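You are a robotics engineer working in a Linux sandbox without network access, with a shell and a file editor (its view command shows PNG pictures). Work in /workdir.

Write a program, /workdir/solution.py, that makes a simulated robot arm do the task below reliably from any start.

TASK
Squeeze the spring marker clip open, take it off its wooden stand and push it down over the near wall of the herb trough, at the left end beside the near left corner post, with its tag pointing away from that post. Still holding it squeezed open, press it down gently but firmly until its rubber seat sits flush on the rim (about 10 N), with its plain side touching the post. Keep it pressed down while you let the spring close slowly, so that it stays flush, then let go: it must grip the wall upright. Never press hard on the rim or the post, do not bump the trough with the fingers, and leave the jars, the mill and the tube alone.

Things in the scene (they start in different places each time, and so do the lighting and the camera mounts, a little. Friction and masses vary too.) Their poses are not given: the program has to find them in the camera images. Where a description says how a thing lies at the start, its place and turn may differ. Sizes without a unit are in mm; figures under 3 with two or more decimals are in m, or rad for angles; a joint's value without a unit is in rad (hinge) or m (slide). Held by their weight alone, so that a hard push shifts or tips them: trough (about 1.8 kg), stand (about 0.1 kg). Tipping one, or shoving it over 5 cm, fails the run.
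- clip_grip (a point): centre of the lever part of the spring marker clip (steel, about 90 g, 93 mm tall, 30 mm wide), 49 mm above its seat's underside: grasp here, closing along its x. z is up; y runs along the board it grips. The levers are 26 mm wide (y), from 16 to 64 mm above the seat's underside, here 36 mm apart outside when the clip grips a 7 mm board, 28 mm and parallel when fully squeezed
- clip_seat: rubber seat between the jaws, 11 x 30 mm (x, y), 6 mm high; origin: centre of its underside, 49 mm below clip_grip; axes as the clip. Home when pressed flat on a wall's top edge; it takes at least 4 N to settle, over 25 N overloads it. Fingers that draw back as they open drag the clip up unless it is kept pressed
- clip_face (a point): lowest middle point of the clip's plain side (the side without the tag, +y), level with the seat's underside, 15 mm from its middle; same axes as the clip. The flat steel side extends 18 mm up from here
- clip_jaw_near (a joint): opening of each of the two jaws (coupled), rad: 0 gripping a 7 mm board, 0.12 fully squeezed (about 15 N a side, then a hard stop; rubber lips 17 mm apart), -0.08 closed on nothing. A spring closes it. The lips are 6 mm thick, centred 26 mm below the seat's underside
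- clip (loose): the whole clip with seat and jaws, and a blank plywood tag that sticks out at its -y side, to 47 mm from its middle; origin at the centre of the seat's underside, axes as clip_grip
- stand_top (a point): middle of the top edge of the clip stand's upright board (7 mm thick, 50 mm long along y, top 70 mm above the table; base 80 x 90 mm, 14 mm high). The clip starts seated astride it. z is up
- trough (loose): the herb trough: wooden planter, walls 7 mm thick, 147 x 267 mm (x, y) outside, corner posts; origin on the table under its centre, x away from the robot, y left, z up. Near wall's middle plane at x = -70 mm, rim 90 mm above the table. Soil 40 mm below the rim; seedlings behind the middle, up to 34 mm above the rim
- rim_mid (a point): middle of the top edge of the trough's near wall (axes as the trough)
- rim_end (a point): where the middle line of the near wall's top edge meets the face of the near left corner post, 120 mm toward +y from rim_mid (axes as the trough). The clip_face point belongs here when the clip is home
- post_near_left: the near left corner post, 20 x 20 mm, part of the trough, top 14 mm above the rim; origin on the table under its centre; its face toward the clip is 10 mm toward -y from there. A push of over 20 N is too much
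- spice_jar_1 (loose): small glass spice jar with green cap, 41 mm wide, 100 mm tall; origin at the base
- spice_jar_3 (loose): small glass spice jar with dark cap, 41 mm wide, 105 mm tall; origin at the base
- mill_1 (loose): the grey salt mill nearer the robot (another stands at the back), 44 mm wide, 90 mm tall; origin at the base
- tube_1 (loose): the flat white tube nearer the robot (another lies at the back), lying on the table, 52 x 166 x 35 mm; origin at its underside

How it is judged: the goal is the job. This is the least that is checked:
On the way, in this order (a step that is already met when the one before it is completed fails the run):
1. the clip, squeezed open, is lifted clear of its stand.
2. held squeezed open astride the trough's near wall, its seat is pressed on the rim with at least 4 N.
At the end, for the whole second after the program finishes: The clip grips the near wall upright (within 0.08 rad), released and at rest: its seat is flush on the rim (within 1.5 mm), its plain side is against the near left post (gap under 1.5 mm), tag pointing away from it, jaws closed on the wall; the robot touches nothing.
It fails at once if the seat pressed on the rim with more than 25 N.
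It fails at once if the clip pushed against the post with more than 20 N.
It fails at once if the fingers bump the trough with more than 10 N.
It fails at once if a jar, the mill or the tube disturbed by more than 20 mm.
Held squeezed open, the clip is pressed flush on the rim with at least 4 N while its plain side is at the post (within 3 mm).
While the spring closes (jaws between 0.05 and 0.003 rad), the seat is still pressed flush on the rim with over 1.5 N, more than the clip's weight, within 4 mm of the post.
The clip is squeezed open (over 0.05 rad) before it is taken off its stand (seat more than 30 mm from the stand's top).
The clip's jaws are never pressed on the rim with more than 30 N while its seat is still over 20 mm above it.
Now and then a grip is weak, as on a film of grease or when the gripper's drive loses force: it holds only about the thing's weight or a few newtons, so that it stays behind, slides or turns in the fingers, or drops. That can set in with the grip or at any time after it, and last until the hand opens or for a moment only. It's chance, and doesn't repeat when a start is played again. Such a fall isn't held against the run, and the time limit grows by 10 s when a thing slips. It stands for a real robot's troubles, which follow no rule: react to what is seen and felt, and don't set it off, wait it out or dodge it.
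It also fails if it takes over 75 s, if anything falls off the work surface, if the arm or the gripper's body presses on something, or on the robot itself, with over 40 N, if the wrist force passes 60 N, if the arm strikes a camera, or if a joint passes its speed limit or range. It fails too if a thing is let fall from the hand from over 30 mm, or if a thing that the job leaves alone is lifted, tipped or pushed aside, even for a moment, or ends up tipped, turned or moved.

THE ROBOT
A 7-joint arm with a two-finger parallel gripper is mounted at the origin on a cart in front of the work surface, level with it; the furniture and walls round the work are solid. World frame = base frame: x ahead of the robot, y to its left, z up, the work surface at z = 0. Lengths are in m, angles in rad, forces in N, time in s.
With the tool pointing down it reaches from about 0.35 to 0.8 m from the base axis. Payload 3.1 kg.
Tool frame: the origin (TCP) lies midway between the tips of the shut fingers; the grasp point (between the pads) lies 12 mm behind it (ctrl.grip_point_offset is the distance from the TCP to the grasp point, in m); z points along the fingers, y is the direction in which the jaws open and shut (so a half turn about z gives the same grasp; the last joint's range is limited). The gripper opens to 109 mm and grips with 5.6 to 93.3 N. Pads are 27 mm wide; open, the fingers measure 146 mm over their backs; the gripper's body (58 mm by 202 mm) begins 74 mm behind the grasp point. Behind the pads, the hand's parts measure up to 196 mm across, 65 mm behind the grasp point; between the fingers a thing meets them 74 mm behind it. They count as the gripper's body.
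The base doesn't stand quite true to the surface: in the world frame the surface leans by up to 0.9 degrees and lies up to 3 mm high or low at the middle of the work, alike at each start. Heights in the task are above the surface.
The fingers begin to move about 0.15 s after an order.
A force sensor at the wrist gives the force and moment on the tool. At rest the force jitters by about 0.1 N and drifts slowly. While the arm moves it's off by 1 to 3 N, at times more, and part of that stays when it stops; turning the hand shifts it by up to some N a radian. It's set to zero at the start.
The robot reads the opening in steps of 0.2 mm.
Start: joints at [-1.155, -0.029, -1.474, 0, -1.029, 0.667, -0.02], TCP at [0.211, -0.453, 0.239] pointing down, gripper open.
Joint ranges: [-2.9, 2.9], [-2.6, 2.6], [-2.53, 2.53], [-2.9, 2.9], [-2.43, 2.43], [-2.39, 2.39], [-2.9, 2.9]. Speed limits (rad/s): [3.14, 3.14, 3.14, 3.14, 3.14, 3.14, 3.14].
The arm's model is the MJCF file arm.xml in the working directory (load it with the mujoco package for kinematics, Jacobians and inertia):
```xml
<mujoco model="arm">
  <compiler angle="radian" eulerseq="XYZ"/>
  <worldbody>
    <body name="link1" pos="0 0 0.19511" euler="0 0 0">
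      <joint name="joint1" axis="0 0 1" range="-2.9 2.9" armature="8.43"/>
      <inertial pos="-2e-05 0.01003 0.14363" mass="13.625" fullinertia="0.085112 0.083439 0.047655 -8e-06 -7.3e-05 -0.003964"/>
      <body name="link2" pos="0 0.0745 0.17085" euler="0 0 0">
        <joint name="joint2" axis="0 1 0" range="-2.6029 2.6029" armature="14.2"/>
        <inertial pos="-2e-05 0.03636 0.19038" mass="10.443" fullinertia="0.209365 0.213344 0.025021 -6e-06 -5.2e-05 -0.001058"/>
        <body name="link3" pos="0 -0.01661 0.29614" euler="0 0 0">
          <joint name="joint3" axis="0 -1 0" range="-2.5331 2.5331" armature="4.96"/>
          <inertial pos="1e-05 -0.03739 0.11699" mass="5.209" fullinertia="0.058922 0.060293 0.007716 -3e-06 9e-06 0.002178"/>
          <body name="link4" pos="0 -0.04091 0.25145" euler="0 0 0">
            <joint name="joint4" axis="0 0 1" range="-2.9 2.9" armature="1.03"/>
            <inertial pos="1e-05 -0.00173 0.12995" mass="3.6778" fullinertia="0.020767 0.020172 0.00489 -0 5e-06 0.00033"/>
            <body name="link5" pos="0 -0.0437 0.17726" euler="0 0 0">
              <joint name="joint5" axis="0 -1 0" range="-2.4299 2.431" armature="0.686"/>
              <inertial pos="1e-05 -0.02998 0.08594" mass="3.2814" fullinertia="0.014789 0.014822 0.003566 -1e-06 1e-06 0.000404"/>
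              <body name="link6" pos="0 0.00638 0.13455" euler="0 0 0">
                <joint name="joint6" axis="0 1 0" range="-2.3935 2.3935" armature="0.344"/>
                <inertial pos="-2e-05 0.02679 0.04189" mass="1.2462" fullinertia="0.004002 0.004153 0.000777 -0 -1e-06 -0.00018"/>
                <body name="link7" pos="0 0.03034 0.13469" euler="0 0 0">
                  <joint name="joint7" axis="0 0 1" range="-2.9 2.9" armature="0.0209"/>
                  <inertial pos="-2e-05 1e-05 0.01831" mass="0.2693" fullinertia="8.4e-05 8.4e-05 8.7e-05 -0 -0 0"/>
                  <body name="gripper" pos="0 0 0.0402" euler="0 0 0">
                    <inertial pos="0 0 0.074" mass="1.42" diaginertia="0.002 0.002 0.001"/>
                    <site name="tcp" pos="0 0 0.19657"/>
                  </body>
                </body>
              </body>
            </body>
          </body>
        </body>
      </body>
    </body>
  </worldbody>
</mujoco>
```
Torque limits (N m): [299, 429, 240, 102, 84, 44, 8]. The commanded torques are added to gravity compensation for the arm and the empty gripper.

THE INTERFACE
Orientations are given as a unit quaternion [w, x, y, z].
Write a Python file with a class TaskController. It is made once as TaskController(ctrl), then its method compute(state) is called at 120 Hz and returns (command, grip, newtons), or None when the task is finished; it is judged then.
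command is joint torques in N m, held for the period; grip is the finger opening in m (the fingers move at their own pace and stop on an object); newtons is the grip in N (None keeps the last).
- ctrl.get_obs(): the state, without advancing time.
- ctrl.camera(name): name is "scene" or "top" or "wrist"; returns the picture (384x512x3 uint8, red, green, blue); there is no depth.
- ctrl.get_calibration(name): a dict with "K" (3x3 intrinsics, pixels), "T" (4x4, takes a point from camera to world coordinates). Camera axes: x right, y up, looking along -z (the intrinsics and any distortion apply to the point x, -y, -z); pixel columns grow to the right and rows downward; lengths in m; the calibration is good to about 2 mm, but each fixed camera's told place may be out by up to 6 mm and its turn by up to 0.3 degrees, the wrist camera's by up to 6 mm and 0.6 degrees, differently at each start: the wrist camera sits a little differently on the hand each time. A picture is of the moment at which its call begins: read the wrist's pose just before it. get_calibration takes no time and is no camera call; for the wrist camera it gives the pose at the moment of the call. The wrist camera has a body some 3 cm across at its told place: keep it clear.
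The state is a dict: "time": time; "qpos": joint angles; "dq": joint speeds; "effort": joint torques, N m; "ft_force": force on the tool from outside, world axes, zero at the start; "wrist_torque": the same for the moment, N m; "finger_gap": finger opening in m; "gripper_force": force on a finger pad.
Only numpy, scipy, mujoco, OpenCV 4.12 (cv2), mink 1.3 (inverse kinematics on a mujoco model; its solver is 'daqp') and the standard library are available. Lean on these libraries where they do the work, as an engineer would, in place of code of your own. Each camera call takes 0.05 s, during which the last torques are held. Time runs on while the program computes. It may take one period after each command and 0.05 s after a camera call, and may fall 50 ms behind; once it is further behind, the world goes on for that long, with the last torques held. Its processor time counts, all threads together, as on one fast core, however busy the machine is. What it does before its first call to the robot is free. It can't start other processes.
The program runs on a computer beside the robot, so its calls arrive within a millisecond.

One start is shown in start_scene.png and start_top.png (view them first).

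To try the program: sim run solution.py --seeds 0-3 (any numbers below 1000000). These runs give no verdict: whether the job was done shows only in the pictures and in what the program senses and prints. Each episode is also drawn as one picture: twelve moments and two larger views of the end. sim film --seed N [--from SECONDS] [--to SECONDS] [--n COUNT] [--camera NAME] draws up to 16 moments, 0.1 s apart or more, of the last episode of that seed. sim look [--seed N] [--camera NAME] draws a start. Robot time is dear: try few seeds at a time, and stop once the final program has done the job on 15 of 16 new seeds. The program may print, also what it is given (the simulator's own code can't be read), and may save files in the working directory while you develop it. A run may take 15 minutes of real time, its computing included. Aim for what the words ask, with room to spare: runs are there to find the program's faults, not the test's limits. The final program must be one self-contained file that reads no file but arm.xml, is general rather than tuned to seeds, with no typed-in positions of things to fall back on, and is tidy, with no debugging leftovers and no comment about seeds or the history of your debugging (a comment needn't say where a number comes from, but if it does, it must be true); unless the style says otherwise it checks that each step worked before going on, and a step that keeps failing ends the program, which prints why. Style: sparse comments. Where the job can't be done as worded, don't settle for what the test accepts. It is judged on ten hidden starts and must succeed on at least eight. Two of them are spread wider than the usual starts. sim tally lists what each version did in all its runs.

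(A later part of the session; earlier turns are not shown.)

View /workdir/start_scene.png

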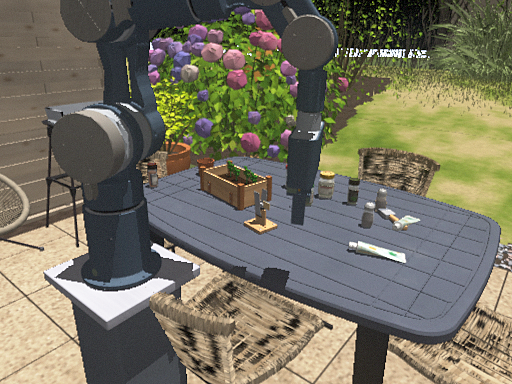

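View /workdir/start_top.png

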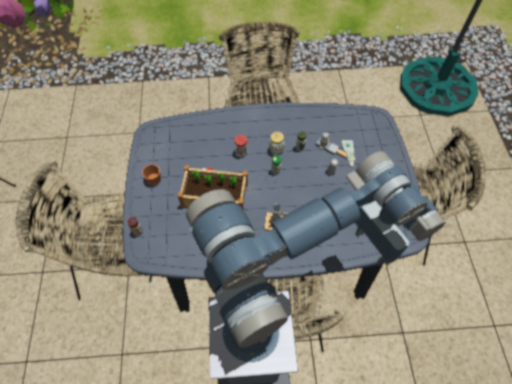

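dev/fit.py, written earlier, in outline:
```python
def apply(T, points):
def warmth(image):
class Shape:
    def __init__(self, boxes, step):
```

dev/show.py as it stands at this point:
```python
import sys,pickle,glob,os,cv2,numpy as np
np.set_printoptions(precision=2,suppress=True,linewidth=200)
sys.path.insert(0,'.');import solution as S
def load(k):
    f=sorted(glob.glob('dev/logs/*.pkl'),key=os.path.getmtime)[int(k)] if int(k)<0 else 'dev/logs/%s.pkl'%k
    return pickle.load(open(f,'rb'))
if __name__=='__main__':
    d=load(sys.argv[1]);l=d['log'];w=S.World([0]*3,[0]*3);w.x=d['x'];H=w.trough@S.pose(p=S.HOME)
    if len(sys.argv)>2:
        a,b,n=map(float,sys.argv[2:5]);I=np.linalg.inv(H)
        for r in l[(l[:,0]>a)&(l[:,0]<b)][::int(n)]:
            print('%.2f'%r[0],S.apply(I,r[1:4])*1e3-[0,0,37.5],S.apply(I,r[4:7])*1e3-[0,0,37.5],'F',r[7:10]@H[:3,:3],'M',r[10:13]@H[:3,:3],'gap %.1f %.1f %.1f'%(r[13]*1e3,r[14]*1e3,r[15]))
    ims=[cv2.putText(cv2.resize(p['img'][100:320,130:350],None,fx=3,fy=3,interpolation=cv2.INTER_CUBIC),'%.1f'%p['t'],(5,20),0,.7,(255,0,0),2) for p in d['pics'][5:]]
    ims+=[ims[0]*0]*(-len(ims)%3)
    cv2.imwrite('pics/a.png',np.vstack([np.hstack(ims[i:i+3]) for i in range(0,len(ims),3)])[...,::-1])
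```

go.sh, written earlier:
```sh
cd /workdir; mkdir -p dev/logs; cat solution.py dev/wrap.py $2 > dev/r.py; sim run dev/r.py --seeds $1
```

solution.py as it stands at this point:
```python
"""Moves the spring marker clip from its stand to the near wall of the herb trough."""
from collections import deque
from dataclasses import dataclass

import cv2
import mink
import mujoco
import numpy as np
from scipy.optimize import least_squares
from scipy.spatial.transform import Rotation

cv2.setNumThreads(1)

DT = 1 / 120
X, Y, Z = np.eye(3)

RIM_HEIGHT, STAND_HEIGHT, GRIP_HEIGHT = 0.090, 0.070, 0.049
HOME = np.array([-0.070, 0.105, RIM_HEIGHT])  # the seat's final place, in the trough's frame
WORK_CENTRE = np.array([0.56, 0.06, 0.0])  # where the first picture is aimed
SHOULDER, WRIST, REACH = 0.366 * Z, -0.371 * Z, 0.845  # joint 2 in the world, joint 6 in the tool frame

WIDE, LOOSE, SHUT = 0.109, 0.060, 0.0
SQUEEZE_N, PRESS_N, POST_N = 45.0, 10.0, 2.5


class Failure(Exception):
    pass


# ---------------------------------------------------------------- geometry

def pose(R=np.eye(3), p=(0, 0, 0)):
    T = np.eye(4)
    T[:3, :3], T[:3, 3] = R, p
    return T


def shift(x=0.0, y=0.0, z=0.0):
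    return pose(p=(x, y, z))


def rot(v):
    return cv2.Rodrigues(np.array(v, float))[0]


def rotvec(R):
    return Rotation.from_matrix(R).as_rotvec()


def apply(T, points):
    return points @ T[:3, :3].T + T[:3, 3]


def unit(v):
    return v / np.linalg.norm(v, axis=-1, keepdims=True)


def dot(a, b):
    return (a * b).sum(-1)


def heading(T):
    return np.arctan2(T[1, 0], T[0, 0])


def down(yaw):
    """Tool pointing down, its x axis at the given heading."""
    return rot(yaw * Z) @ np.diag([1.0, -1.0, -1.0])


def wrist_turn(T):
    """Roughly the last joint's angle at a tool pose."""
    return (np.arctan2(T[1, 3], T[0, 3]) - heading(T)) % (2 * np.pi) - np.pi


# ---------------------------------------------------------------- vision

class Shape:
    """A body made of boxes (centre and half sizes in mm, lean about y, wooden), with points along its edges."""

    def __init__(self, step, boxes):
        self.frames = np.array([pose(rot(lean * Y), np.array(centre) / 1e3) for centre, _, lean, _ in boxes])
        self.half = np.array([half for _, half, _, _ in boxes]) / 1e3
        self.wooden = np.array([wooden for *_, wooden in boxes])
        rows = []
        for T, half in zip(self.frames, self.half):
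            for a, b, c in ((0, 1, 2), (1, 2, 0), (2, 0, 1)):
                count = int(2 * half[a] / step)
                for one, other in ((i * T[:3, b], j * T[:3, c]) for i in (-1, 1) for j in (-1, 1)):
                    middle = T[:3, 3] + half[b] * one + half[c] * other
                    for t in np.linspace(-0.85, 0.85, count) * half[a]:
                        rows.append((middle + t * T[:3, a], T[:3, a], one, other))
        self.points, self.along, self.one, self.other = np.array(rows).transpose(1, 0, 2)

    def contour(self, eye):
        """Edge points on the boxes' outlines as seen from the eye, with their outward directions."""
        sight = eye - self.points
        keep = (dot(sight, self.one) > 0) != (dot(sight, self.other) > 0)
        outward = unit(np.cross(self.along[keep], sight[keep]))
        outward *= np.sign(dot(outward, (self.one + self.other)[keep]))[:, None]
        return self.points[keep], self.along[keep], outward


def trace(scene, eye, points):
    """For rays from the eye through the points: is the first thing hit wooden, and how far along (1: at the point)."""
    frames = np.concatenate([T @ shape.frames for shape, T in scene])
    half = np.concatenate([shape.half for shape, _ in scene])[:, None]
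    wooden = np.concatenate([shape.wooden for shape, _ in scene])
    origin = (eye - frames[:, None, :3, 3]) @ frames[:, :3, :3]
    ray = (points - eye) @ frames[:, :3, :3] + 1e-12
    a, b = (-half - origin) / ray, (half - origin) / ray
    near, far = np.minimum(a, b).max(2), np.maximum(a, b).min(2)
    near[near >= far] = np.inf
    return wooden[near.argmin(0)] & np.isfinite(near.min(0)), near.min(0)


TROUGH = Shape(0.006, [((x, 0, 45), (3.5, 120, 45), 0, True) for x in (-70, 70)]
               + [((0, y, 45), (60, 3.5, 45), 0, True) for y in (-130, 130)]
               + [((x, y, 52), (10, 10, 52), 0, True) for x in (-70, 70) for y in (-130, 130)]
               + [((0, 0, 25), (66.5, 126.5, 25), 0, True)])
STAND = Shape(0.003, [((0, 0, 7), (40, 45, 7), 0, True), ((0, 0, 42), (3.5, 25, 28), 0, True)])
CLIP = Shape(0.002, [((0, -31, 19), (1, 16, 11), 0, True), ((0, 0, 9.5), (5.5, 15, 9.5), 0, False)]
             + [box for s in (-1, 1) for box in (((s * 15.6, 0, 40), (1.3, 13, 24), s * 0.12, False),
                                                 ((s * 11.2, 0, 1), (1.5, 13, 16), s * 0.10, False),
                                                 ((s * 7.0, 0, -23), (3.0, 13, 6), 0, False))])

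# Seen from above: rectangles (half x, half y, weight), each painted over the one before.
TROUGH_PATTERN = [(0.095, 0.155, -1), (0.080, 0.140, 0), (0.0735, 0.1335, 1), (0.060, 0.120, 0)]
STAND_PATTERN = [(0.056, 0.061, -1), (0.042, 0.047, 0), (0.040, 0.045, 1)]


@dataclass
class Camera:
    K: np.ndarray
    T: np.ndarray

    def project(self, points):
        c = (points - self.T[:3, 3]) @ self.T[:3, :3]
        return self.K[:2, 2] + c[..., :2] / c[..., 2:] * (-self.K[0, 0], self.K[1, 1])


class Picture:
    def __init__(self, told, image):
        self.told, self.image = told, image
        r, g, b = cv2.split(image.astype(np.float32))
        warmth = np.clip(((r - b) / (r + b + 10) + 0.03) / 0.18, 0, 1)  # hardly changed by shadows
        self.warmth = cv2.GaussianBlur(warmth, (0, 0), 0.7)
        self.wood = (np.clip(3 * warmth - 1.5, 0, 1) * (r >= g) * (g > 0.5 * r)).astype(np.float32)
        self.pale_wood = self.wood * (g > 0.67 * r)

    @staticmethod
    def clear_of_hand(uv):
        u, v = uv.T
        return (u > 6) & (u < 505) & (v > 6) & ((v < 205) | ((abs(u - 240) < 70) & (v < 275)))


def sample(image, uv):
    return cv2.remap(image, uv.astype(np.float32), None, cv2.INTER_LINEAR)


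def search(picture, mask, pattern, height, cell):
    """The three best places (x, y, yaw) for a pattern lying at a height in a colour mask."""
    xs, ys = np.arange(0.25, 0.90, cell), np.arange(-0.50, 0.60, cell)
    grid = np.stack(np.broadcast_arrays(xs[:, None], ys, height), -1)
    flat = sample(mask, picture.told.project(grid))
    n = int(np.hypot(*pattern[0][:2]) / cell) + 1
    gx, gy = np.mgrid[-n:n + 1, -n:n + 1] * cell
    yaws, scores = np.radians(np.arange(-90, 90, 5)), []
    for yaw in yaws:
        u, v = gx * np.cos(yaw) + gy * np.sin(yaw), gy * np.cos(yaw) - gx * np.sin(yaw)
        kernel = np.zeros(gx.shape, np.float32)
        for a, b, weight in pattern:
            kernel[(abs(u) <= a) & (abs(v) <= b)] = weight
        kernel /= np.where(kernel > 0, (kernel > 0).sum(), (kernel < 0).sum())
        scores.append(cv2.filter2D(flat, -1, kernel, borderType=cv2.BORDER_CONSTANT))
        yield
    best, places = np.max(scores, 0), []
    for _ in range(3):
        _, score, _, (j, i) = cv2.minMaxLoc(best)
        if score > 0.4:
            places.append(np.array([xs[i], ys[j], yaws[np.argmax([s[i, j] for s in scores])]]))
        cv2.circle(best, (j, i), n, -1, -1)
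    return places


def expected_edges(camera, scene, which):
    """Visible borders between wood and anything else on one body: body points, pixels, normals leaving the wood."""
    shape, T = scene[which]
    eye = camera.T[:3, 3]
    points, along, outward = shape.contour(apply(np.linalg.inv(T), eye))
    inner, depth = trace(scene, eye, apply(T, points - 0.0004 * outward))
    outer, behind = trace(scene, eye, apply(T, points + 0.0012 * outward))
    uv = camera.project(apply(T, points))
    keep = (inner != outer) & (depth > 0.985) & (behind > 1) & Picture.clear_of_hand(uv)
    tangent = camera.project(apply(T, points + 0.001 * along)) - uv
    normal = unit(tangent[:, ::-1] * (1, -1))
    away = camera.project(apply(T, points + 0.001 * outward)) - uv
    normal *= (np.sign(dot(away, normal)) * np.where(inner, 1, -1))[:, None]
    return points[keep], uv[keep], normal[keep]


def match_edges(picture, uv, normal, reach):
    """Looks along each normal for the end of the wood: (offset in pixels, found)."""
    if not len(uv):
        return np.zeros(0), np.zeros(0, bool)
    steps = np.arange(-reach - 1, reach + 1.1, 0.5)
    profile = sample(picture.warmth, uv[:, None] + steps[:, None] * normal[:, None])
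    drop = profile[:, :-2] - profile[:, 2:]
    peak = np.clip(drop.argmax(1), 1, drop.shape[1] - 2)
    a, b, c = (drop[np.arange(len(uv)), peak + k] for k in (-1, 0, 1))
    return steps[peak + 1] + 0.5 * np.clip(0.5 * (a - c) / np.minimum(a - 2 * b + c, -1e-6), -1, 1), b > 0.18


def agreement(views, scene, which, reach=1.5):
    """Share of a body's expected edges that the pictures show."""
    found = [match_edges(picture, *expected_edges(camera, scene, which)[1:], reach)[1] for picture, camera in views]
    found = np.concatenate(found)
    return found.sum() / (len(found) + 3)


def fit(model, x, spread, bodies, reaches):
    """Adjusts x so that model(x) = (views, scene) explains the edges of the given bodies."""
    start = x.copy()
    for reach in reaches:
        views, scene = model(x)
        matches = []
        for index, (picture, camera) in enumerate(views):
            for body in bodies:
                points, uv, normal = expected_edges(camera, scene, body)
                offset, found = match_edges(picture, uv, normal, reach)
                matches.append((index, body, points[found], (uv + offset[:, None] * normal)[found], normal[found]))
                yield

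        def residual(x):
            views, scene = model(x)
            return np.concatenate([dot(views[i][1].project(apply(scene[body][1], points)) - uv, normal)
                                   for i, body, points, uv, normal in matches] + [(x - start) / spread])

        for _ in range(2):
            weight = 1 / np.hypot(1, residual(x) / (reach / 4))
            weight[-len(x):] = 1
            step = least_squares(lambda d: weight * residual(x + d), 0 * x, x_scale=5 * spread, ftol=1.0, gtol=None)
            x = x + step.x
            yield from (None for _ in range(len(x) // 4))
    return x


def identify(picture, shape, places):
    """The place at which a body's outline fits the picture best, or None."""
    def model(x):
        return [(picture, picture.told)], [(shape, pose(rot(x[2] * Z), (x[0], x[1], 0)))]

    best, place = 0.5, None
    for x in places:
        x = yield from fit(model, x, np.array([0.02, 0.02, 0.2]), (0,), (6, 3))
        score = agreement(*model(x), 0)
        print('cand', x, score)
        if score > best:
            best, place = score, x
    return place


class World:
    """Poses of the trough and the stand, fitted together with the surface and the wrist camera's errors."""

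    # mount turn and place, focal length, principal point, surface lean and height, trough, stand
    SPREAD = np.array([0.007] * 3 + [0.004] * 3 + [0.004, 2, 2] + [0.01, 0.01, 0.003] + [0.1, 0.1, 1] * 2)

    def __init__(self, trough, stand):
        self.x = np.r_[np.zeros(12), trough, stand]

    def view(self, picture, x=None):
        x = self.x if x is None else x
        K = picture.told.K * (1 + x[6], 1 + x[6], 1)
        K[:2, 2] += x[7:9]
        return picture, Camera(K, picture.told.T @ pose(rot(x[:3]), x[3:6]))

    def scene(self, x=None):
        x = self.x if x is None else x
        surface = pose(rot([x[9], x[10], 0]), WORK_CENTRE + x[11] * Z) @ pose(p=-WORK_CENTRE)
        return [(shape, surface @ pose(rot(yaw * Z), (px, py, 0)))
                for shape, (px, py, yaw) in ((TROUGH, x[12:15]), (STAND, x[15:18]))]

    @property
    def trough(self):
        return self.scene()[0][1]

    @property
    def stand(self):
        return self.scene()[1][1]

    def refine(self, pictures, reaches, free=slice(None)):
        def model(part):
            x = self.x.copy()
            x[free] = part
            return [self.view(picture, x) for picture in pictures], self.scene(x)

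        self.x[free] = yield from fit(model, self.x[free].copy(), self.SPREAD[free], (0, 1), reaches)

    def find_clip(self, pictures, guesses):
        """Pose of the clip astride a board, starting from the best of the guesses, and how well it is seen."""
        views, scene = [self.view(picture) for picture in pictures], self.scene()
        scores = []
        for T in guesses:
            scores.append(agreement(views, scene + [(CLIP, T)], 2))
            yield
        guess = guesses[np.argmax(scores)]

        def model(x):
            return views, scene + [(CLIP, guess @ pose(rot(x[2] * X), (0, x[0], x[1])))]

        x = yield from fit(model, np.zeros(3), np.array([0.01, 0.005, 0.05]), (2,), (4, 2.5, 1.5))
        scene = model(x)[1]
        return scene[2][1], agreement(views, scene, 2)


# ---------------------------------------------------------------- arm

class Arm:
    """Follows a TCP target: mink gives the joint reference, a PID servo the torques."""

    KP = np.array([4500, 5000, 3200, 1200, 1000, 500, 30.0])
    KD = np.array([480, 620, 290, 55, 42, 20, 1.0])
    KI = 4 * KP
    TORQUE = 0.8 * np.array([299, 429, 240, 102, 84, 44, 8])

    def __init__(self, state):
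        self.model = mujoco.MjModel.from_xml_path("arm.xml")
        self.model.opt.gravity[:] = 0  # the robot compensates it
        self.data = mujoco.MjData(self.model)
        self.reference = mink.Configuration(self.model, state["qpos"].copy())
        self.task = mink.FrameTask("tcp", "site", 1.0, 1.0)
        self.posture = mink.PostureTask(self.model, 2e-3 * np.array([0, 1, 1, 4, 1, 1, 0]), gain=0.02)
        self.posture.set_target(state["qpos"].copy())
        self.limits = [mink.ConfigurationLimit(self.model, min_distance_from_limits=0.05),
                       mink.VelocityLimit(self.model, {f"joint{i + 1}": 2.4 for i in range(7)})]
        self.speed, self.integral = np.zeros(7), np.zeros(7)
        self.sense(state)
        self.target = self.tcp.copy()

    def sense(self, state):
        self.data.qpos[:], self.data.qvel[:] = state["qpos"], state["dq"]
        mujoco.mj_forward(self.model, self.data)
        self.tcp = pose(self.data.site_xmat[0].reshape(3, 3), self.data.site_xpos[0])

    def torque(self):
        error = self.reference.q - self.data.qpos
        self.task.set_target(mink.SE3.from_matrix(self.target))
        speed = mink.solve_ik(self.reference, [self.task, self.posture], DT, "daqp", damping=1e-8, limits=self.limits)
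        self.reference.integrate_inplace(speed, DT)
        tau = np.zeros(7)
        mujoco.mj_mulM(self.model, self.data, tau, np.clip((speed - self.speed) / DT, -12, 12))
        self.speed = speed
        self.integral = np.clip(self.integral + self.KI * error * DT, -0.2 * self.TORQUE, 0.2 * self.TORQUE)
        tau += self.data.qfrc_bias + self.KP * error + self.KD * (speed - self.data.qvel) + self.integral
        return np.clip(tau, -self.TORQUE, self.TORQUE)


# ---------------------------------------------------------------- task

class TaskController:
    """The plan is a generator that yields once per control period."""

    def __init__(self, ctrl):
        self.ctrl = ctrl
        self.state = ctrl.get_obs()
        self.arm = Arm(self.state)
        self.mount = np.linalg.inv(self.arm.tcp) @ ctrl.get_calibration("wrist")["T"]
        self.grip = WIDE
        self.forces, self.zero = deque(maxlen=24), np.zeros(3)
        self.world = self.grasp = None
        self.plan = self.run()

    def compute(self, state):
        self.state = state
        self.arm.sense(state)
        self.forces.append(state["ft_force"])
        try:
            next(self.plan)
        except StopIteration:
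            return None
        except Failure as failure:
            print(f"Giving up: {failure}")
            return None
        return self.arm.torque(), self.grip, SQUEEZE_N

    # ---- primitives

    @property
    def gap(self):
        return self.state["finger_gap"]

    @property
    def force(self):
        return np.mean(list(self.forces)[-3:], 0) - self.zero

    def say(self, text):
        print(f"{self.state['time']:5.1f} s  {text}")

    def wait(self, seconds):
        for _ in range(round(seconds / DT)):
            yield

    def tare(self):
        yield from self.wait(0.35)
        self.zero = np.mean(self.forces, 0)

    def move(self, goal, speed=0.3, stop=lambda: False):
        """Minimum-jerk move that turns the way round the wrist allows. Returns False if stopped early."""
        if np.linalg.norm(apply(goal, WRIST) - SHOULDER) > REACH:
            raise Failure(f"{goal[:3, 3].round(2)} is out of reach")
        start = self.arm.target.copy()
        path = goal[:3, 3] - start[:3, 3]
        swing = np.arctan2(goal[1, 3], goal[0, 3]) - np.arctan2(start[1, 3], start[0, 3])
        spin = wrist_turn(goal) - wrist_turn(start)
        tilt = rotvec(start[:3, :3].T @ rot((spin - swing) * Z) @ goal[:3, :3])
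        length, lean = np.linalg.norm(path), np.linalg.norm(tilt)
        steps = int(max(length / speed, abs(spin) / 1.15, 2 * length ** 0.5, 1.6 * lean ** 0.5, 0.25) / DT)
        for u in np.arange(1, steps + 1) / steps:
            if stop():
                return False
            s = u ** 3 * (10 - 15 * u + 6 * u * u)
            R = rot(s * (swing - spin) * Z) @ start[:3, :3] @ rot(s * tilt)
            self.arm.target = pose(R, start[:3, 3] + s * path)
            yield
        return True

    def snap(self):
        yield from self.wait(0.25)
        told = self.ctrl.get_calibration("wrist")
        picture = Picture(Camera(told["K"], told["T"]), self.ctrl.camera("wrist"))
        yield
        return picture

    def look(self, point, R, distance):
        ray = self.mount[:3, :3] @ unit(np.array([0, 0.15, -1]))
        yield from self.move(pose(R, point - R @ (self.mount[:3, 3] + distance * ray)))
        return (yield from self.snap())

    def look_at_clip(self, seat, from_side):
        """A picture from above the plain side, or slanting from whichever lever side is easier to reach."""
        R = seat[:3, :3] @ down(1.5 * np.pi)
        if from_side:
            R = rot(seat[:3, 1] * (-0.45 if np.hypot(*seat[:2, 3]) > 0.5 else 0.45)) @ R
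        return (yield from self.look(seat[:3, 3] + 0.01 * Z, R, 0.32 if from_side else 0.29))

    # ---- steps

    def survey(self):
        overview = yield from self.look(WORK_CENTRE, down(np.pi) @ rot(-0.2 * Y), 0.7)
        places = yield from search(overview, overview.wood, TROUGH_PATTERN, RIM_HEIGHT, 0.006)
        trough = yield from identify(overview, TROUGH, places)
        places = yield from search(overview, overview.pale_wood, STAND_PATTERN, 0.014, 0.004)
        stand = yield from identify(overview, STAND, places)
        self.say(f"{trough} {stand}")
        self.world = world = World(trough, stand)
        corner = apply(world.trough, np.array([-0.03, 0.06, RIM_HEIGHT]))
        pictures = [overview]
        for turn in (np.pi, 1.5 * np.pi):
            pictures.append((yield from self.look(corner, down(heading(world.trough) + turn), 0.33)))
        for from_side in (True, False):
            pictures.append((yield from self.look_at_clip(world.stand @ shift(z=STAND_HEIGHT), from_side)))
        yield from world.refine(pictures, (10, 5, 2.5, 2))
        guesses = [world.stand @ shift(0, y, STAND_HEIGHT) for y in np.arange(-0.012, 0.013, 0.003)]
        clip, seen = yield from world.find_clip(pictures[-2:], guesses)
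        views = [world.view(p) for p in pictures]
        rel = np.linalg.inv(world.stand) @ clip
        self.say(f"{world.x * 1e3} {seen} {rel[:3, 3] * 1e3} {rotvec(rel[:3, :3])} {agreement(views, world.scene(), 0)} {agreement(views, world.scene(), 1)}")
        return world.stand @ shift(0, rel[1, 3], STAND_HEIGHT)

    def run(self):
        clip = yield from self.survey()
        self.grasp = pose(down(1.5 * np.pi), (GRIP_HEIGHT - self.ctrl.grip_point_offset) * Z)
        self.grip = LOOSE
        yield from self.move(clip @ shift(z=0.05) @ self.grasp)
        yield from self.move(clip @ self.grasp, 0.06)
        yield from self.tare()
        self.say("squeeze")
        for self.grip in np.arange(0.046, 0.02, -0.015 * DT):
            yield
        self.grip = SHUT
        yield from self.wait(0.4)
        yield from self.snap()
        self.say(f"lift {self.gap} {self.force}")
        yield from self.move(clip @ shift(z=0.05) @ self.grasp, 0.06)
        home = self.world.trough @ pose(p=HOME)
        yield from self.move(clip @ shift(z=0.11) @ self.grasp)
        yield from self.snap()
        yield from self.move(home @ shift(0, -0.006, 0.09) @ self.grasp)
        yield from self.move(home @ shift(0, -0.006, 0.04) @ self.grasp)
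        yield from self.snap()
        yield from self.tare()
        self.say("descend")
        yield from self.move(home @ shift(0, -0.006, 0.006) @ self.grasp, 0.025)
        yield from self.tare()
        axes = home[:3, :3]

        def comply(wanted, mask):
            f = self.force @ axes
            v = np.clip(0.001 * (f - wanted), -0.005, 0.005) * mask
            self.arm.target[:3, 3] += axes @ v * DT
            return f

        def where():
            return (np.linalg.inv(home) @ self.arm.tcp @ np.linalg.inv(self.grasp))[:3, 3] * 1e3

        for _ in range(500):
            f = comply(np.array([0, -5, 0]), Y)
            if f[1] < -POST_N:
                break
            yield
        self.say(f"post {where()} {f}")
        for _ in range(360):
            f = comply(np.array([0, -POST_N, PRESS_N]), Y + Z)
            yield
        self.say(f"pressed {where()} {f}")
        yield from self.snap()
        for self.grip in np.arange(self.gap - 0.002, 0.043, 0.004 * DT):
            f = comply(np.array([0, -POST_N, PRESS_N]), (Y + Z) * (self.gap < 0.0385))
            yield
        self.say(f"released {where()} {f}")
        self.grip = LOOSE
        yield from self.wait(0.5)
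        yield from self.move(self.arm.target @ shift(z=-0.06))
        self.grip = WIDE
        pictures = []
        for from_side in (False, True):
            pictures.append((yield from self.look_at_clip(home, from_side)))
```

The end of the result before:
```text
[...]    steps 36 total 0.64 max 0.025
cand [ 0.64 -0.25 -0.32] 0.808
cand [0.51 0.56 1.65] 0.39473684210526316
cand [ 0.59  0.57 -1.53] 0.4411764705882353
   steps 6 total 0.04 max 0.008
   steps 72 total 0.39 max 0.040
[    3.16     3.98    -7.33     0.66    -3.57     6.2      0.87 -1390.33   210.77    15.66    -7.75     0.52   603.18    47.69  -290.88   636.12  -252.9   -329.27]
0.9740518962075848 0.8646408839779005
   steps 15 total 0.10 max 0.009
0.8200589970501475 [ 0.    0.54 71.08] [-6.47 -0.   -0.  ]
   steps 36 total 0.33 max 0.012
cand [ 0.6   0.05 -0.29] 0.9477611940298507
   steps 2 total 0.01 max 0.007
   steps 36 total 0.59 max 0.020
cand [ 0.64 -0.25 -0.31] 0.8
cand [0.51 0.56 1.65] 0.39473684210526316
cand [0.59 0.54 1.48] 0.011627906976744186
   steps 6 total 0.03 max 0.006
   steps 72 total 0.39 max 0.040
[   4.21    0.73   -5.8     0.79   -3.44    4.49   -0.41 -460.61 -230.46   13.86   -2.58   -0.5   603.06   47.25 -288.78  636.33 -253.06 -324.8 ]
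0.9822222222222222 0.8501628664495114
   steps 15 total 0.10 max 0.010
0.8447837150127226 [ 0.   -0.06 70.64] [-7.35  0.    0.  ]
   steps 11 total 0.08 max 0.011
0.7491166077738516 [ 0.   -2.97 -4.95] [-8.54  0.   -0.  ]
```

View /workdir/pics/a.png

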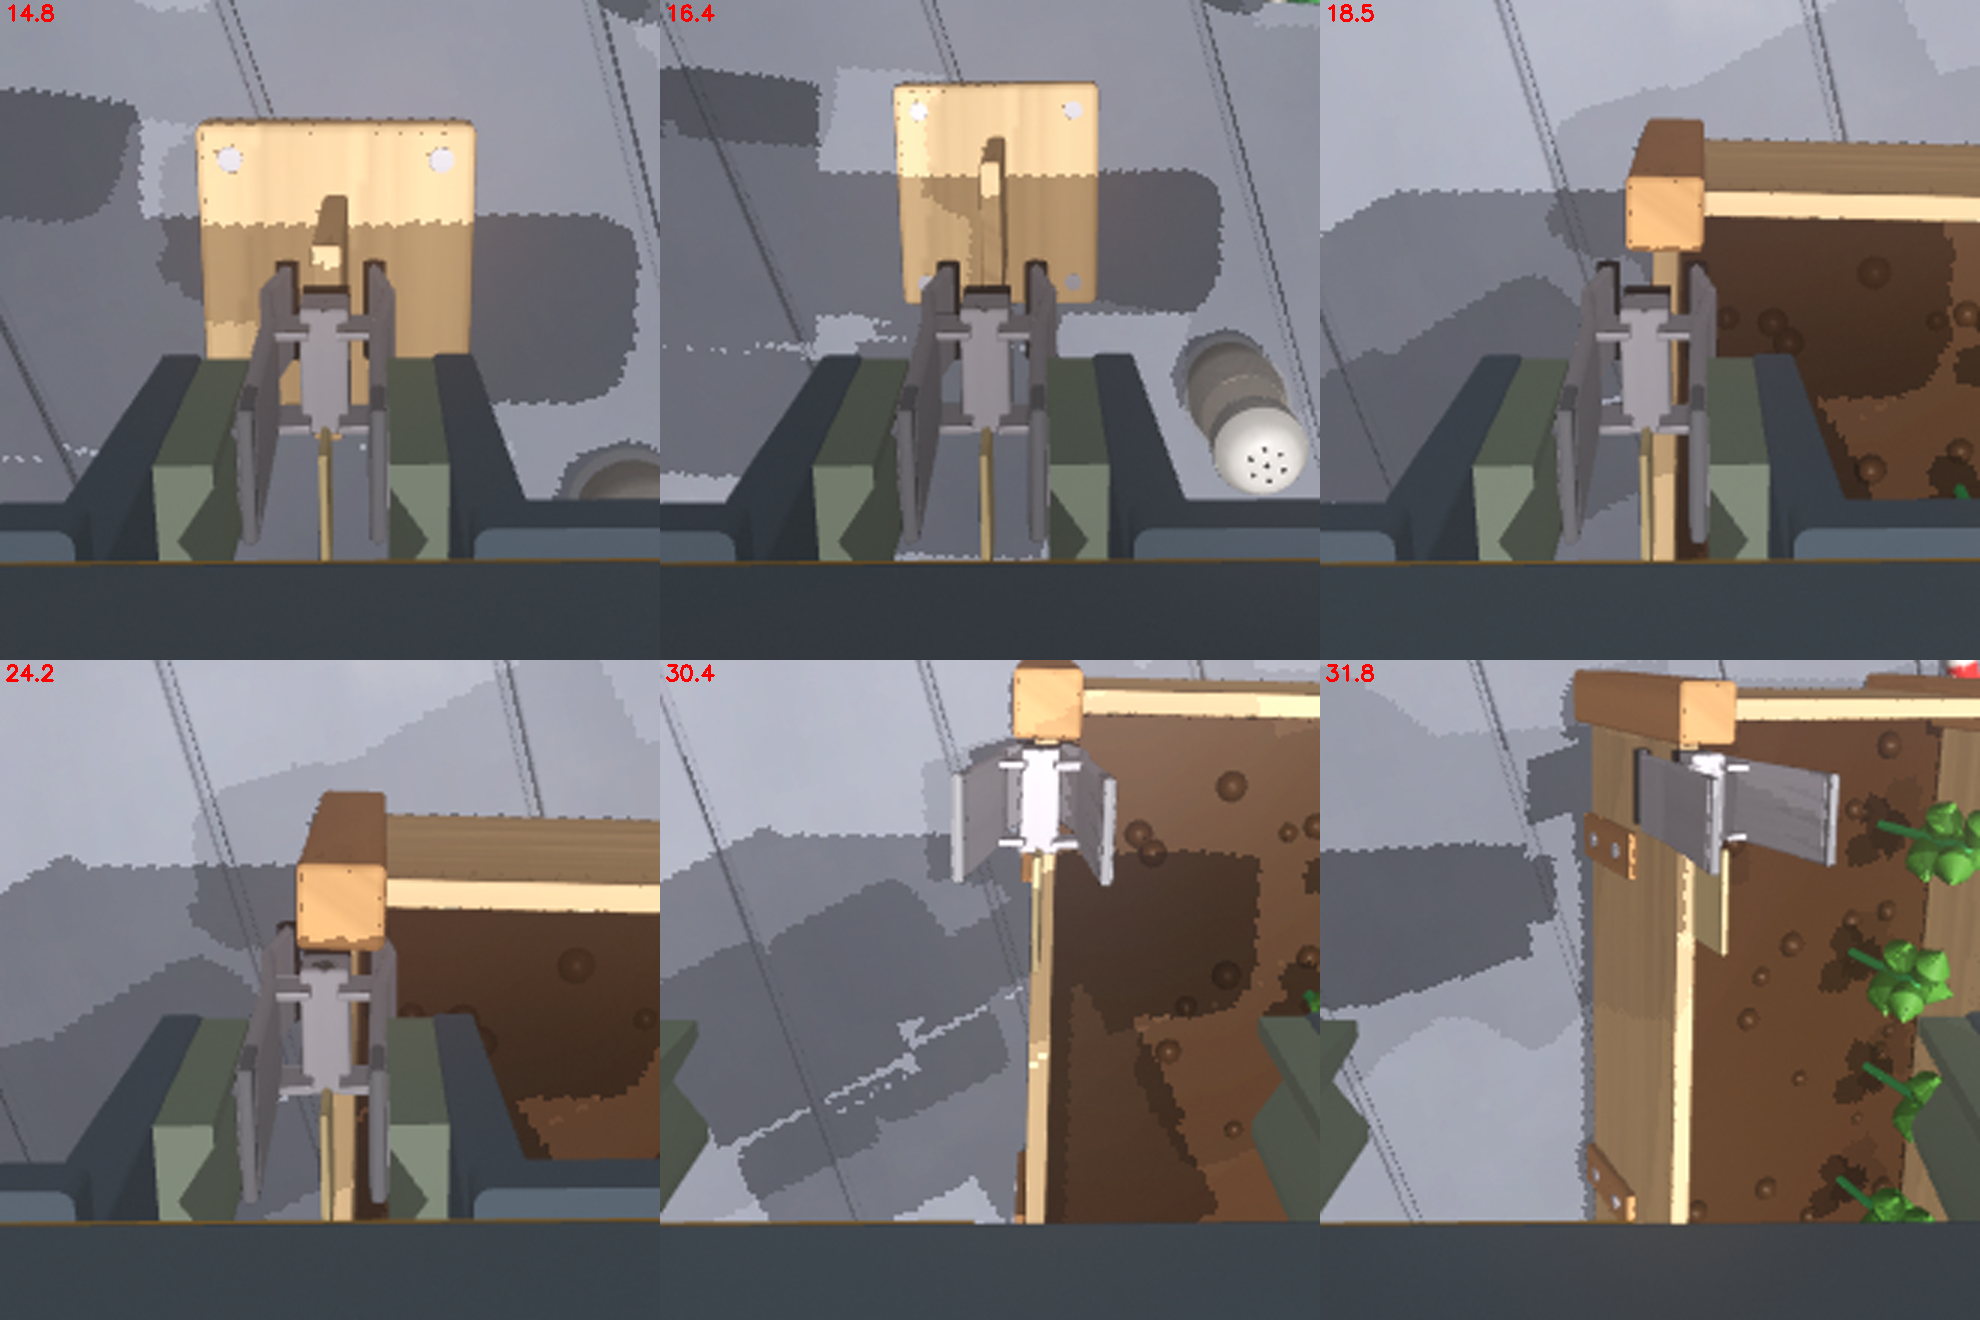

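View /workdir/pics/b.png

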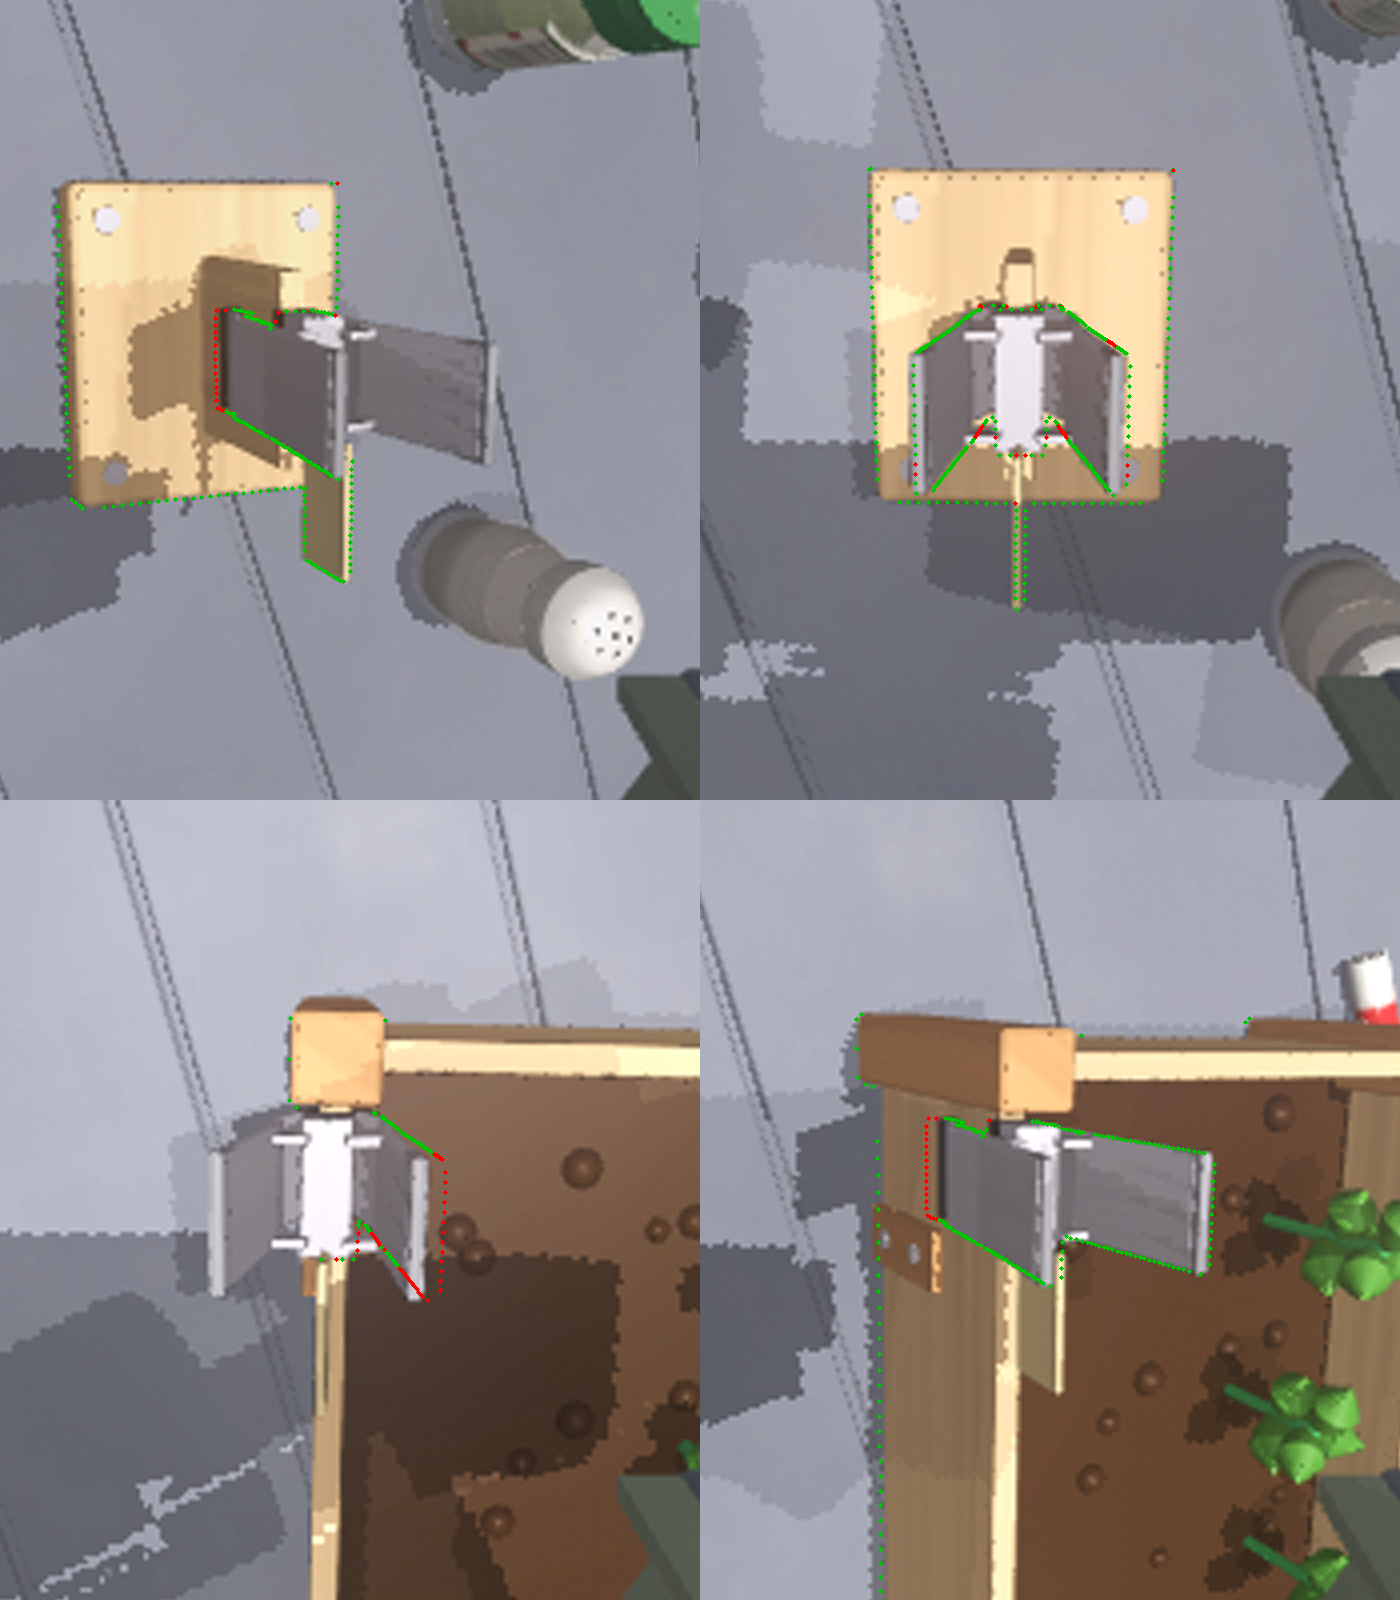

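```bash
cd /workdir; python - <<'E'
s=open('solution.py').read()
def rep(a,b):
    global s
    assert s.count(a)==1,(a,s.count(a)); s=s.replace(a,b)
rep("""        rows = []
        for T, half in zip(self.frames, self.half):""","""        rows, owners = [], []
        for index, (T, half) in enumerate(zip(self.frames, self.half)):""")
rep("""one, other))
        self.points,""","""one, other))
                        owners.append(index)
        self.box = np.array(owners)
        self.points,""")
rep("as seen from the eye, with their outward directions.","as seen from the eye: point, direction, outward direction, box.")
rep("self.along[keep], outward\n","self.along[keep], outward, self.box[keep]\n")
rep("is the first thing hit wooden, and how far along (1: at the point).","the first box hit, if it is wooden, how far (1: at the point).")
rep("    return wooden[near.argmin(0)] & np.isfinite(near.min(0)), near.min(0)","    first, depth = near.argmin(0), near.min(0)\n    return first, wooden[first] & np.isfinite(depth), depth")
rep("points, along, outward = shape","points, along, outward, box = shape")
rep("    inner, depth = trace","    box = box + sum(len(other.half) for other, _ in scene[:which])\n    first, inner, _ = trace")
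rep("    outer, behind = trace","    _, outer, depth = trace")
rep("(depth > 0.985) & (behind > 1)","(first == box) & (depth > 1)")
rep("((s * 11.2, 0, 1), (1.5, 13, 16), s * 0.10, False)","((s * 10.3, 0, -4), (1.5, 13, 20), s * 0.12, False)")
rep("((s * 7.0, 0, -23), (3.0, 13, 6), 0, False)","((s * 6.5, 0, -26), (2.2, 13, 2.2), 0, False)")
rep("        print('cand', x, score)\n","")
rep("""            return views, scene + [(CLIP, guess @ pose(rot(x[2] * X), (0, x[0], x[1])))]

        x = yield from fit(model, np.zeros(3), np.array([0.01, 0.005, 0.05]), (2,), (4, 2.5, 1.5))""",
"""            about_lips = pose(rot([x[2], x[3], 0]), (0, x[0], x[1] - LIP_DEPTH)) @ shift(z=LIP_DEPTH)
            return views, scene + [(CLIP, guess @ about_lips)]

        x = yield from fit(model, np.zeros(4), np.array([0.01, 0.005, 0.05, 0.05]), (2,), (5, 3, 2, 1.5))""")
rep("GRIP_HEIGHT = 0.090, 0.070, 0.049","GRIP_HEIGHT, LIP_DEPTH = 0.090, 0.070, 0.049, 0.026")
rep("""WIDE, LOOSE, SHUT = 0.109, 0.060, 0.0
SQUEEZE_N, PRESS_N, POST_N = 45.0, 10.0, 2.5
""","""WIDE, LOOSE, SHUT = 0.109, 0.056, 0.0  # finger openings
LEVERS_FREE, LEVERS_SQUEEZED = 0.042, 0.028
PAD_SETBACK, PAD_DRAW = 0.006, 0.26  # pads behind their shut place on meeting the levers; draw-back per opening
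SQUEEZE_N, PRESS_N, POST_N = 45.0, 10.0, 2.0
ATTEMPTS = 4
""")
rep("""        self.speed, self.integral = np.zeros(7), np.zeros(7)
""","""        self.speed, self.integral = np.zeros(7), np.zeros(7)
        self.touching = False  # holds the integral, which would make the force loop hunt
""")
rep("""        self.integral = np.clip(self.integral + self.KI * error * DT, -0.2 * self.TORQUE, 0.2 * self.TORQUE)
""","""        if not self.touching:
            self.integral = np.clip(self.integral + self.KI * error * DT, -0.2 * self.TORQUE, 0.2 * self.TORQUE)
""")
rep("2 * length ** 0.5, 1.6 * lean ** 0.5, 0.25)","3 * length ** 0.5, 1.6 * lean ** 0.5, 0.3)")
rep("""        self.forces.append(state["ft_force"])
""","""        self.forces.append(state["ft_force"])
        self.arm.touching = False
""")
rep("self.world = self.grasp = None","self.world = self.grasp = self.seat_mark = None")
rep('''def fit(model''','''def seat_mark(picture, camera, clip):
    """Image row of the black seat's near end, for a clip expected at the given pose."""
    near = np.sign(apply(np.linalg.inv(clip), camera.T[:3, 3])[1])
    u, v = camera.project(apply(clip, np.array([0, near * 0.015, 0.003]))).round().astype(int)
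    rows = np.arange(v - 14, v + 15)
    profile = picture.image[rows, u - 4:u + 5].max(2).mean(1)
    darkest = profile.argmin()
    weight = np.clip(profile[darkest] + 15 - profile, 0, None) * (abs(rows - rows[darkest]) <= 3)
    print("mark", profile.round(), weight @ rows / weight.sum(), v)
    return weight @ rows / weight.sum()


def fit(model''')
s=s[:s.index("    def look_at_clip")]+'''    def look_at_clip(self, seat, from_side):
        """A picture from above, or slanting from whichever lever side is easier to reach."""
        R = seat[:3, :3] @ down(jaw_heading(seat))
        if from_side:
            outward = np.sign(seat[:2, 0] @ seat[:2, 3])
            R = rot(seat[:3, 1] * outward * (-0.45 if np.hypot(*seat[:2, 3]) > 0.5 else 0.45)) @ R
        return (yield from self.look(seat[:3, 3] + 0.01 * Z, R, 0.32 if from_side else 0.29))

    def seat_in(self, frame):
        """Where the seat is in a frame, if the clip sits in the hand as it was grasped."""
        return (np.linalg.inv(frame) @ self.arm.tcp @ np.linalg.inv(self.grasp))[:3, 3]

    def comply(self, frame, place, force, limit=0.006):
        """One period of hybrid control in a frame: an axis follows its force, or its place where the force is None."""
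        felt, error = self.force @ frame[:3, :3], place - self.seat_in(frame)
        speed = [4 * error[i] if force[i] is None else 0.0012 * (felt[i] - force[i]) for i in range(3)]
        self.arm.target[:3, 3] += frame[:3, :3] @ np.clip(speed, -limit, limit) * DT
        self.arm.touching = True
        return felt

    def work_fingers(self, frame, end, rate, press, floor):
        """Ramps the opening while the hand follows the pads' travel and presses down. Yields the felt press."""
        place, start = self.seat_in(frame), self.gap
        step = np.copysign(rate * DT, end - start)
        for self.grip in np.arange(start, end, step):
            holding = self.state["gripper_force"] > 4
            place[2] = self.seat_in(frame)[2]
            active = holding and place[2] > floor
            felt = self.comply(frame, place, (None, None, press if active else None), 0.012)
            if active and self.gap > LEVERS_SQUEEZED - 0.0005:
                self.arm.target[:3, 3] -= frame[:3, 2] * PAD_DRAW * step
            yield felt[2]

    def is_squeezed(self):
        return abs(self.gap - LEVERS_SQUEEZED) < 0.003

    def read_seat_mark(self):
        picture = yield from self.snap()
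        return seat_mark(*self.world.view(picture), self.arm.tcp @ np.linalg.inv(self.grasp))

    def is_unmoved(self):
        mark = yield from self.read_seat_mark()
        return self.is_squeezed() and abs(mark - self.seat_mark) < 1.3

    # ---- steps

    def survey(self):
        """Finds the trough and the stand, and returns the clip's pose."""
        overview = yield from self.look(WORK_CENTRE, down(np.pi) @ rot(-0.2 * Y), 0.7)
        places = yield from search(overview, overview.wood, TROUGH_PATTERN, RIM_HEIGHT, 0.006)
        trough = yield from identify(overview, TROUGH, places)
        places = yield from search(overview, overview.pale_wood, STAND_PATTERN, 0.014, 0.004)
        places += [x - np.copysign(np.pi / 2, x[2]) * Z for x in places]  # the base is nearly square
        stand = yield from identify(overview, STAND, places)
        if trough is None or stand is None:
            raise Failure(f"cannot find the {'trough' if trough is None else 'stand'}")
        self.world = world = World(trough, stand)
        corner = apply(world.trough, np.array([-0.03, 0.06, RIM_HEIGHT]))
        pictures = [overview]
        for turn in (np.pi, jaw_heading(self.home)):
            pictures.append((yield from self.look(corner, down(heading(world.trough) + turn), 0.33)))
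        for from_side in (True, False):
            pictures.append((yield from self.look_at_clip(self.stand_top, from_side)))
        yield from world.refine(pictures, (10, 5, 2.5, 2))
        views = [world.view(picture) for picture in pictures]
        print(world.x * 1e3, [agreement(views, world.scene(), body) for body in (0, 1)])
        if min(agreement(views, world.scene(), body) for body in (0, 1)) < 0.6:
            raise Failure("the trough and the stand do not fit the pictures")
        clip = yield from self.find_on_stand(pictures[-2:])
        if clip is None:
            raise Failure("cannot find the clip on its stand")
        return clip

    def find_on_stand(self, pictures):
        guesses = [self.stand_top @ pose(rot(turn * Z), y * Y)
                   for turn in (0, np.pi) for y in np.arange(-0.016, 0.017, 0.004)]
        return (yield from self.world.find_clip(pictures, guesses))

    def inspect(self, on_wall):
        """Backs off and returns the pose of the released clip, or None if it is not astride the board."""
        self.grip = LOOSE
        yield from self.wait(0.4)
        yield from self.move(self.arm.target @ shift(z=-0.05))
        self.grip = WIDE
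        pictures = []
        for from_side in (False, True):
            pictures.append((yield from self.look_at_clip(self.home if on_wall else self.stand_top, from_side)))
        yield from self.world.refine(pictures, (8, 4, 2), slice(12, 15) if on_wall else slice(15, 18))
        if not on_wall:
            return (yield from self.find_on_stand(pictures))
        guesses = [self.home @ shift(y=y) for y in np.arange(0, -0.045, -0.004)]
        return (yield from self.world.find_clip(pictures, guesses))

    def squeeze(self, clip):
        """Grasps the levers and squeezes them without forcing the clip down. Returns whether it opened."""
        height = GRIP_HEIGHT - self.ctrl.grip_point_offset - PAD_SETBACK
        self.grasp = pose(down(jaw_heading(clip, self.home)), height * Z)
        self.grip = LOOSE
        yield from self.move(clip @ shift(z=0.045) @ self.grasp)
        yield from self.tare(0.2)
        if not (yield from self.move(clip @ self.grasp, 0.05, lambda: self.force[2] > 8)):
            raise Failure("the fingers met something on the way down to the levers")
        self.grip = LEVERS_FREE + 0.002
        yield from self.tare()
        yield from self.work_fingers(clip, LEVERS_SQUEEZED - 0.005, 0.012, 3.0, -0.004)
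        self.grip = SHUT
        self.grasp[2, 3] += self.seat_in(clip)[2]
        self.arm.target = clip @ self.grasp
        self.say(f"squeezed {self.gap} {self.grasp[2, 3]} {self.force}")
        self.seat_mark = yield from self.read_seat_mark()
        return self.is_squeezed()

    def lower(self, frame, y, z, speed):
        """Lowers the seat to a height in a frame. Returns False if it touched something first."""
        yield from self.tare()
        clear = yield from self.move(frame @ shift(0, y, z) @ self.grasp, speed, lambda: self.force[2] > 4)
        if not clear:
            self.arm.target[:3, 3] = self.arm.tcp[:3, 3]
        return clear

    def meet_post(self):
        yield from self.tare()
        place = self.seat_in(self.home) * Z
        for _ in range(round(4 / DT)):
            felt = self.comply(self.home, place, (None, -2 * POST_N, None))
            if felt[1] < -POST_N:
                self.say(f"post {self.seat_in(self.home) * 1e3} {felt}")
                return abs(self.seat_in(self.home)[1]) < 0.004
            if self.seat_in(self.home)[1] > 0.005:
                break
            yield
        return False

    def press(self, frame, newtons, at_post):
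        """Presses the seat down until the force is steady. Returns False if the clip gives way in the fingers."""
        place, steady = self.seat_in(frame) * Y, 0
        for _ in range(round(5 / DT)):
            felt = self.comply(frame, place, (None, -POST_N if at_post else None, newtons))
            steady = steady + DT if abs(felt[2] - newtons) < 0.2 * newtons else 0
            if steady > 0.4:
                self.say(f"pressed {self.seat_in(frame) * 1e3} {felt}")
                return True
            if self.seat_in(frame)[2] < -0.006:
                break
            yield
        return False

    def release(self, frame, newtons):
        """Lets the spring close slowly under the press. Returns the least press felt while it closed."""
        least, floor = np.inf, self.seat_in(frame)[2] - 0.008
        self.grip = self.gap
        for felt in self.work_fingers(frame, LEVERS_FREE + 0.001, 0.005, newtons, floor):
            if self.state["gripper_force"] > 6:
                least = min(least, felt)
            yield
        self.say(f"released {self.seat_in(frame) * 1e3} {least}")
        return least

    def set_down(self, frame, y):
        """Parks a clip that has slipped astride a board, so that it can be grasped afresh."""
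        yield from self.lower(frame, y, 0.002, 0.012)
        yield from self.press(frame, 5.0, False)
        yield from self.release(frame, 5.0)

    def attempt(self, clip, on_wall):
        """One try, ending with the clip let go. Returns (what went wrong or None, whether it is at the wall)."""
        if not (yield from self.squeeze(clip)):
            yield from self.release(clip, 3.0)
            return "the levers did not squeeze shut", on_wall
        if on_wall:
            y = min(self.seat_in(self.home)[1], -0.003)
            yield from self.move(self.home @ shift(0, y, 0.006) @ self.grasp, 0.03)
            yield from self.move(self.home @ shift(0, -0.004, 0.006) @ self.grasp, 0.03)
        else:
            yield from self.move(clip @ shift(z=0.014) @ self.grasp)
            if not (yield from self.is_unmoved()):
                yield from self.set_down(clip, 0)
                return "the clip slipped as it was lifted", False
            yield from self.move(clip @ shift(z=0.105) @ self.grasp)
            if self.gap < LEVERS_SQUEEZED / 2:
                return "the clip was lost above the stand", False
            yield from self.move(self.home @ shift(0, -0.005, 0.085) @ self.grasp)
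            if self.gap < LEVERS_SQUEEZED / 2:
                return "the clip was lost on the way", True
            yield from self.move(self.home @ shift(0, -0.005, 0.055) @ self.grasp)
            if not (yield from self.is_unmoved()):
                yield from self.move(self.home @ shift(0, -0.025, 0.055) @ self.grasp)
                yield from self.set_down(self.home, -0.025)
                return "the clip slipped on the way", True
            if not (yield from self.lower(self.home, -0.005, 0.005, 0.03)):
                yield from self.set_down(self.home, -0.005)
                return "the clip touched down too early", True
        at_post = yield from self.meet_post()
        pressed = yield from self.press(self.home, PRESS_N, at_post)
        least = yield from self.release(self.home, PRESS_N)
        if not at_post:
            return "the post was not felt where it should be", True
        if not pressed or least < 4:
            return "the press did not hold", True
        return None, True

    def misfit(self, clip):
        offset = np.linalg.inv(self.home) @ clip
        gap, height, lean = -offset[1, 3], offset[2, 3], np.arccos(min(offset[2, 2], 1))
        self.say(f"clip seen {gap * 1e3:.1f} mm from the post, {height * 1e3:.1f} mm up, leaning {lean:.3f} rad")
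        return "the clip is not home" if gap > 0.0012 or height > 0.002 or lean > 0.05 else None

    def run(self):
        clip, on_wall = (yield from self.survey()), False
        for _ in range(ATTEMPTS):
            trouble, on_wall = yield from self.attempt(clip, on_wall)
            clip = yield from self.inspect(on_wall)
            if clip is None:
                raise Failure(f"{trouble or 'the clip was let go'}, and it is not astride the board")
            trouble = trouble or self.misfit(clip)
            if trouble is None:
                self.say("done")
                return
            self.say(trouble)
        raise Failure(f"{trouble}, after {ATTEMPTS} attempts")
'''
rep("""    def tare(self):
        yield from self.wait(0.35)
""","""    def tare(self, seconds=0.4):
        yield from self.wait(seconds)
""")
rep("""    def say(self""","""    @property
    def home(self):
        return self.world.trough @ pose(p=HOME)

    @property
    def stand_top(self):
        return self.world.stand @ shift(z=STAND_HEIGHT)

    def say(self""")
rep('''

# ---------------------------------------------------------------- vision''','''

def jaw_heading(*seats):
    """Tool heading in the clip's frame: the camera on its plain side, unless the wrist cannot turn that far."""
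    for turn in (1.5 * np.pi, 0.5 * np.pi):
        if all(abs(wrist_turn(seat @ pose(down(turn)))) < 2.7 for seat in seats):
            return turn
    raise Failure("no grasp suits the wrist's range")


# ---------------------------------------------------------------- vision''')
rep("starting from the best of the guesses, and how well it is seen.","starting from the best of the guesses, or None if it is not seen.")
rep("        return scene[2][1], agreement(views, scene, 2)","        print('clip', x * 1e3, agreement(views, scene, 2), np.round(scores, 2))\n        return scene[2][1] if agreement(views, scene, 2) > 0.6 else None")
open('solution.py','w').write(s)
E
sh dev/go.sh 4; python dev/show.py -1 12 40 12 | cut -c1-150
```

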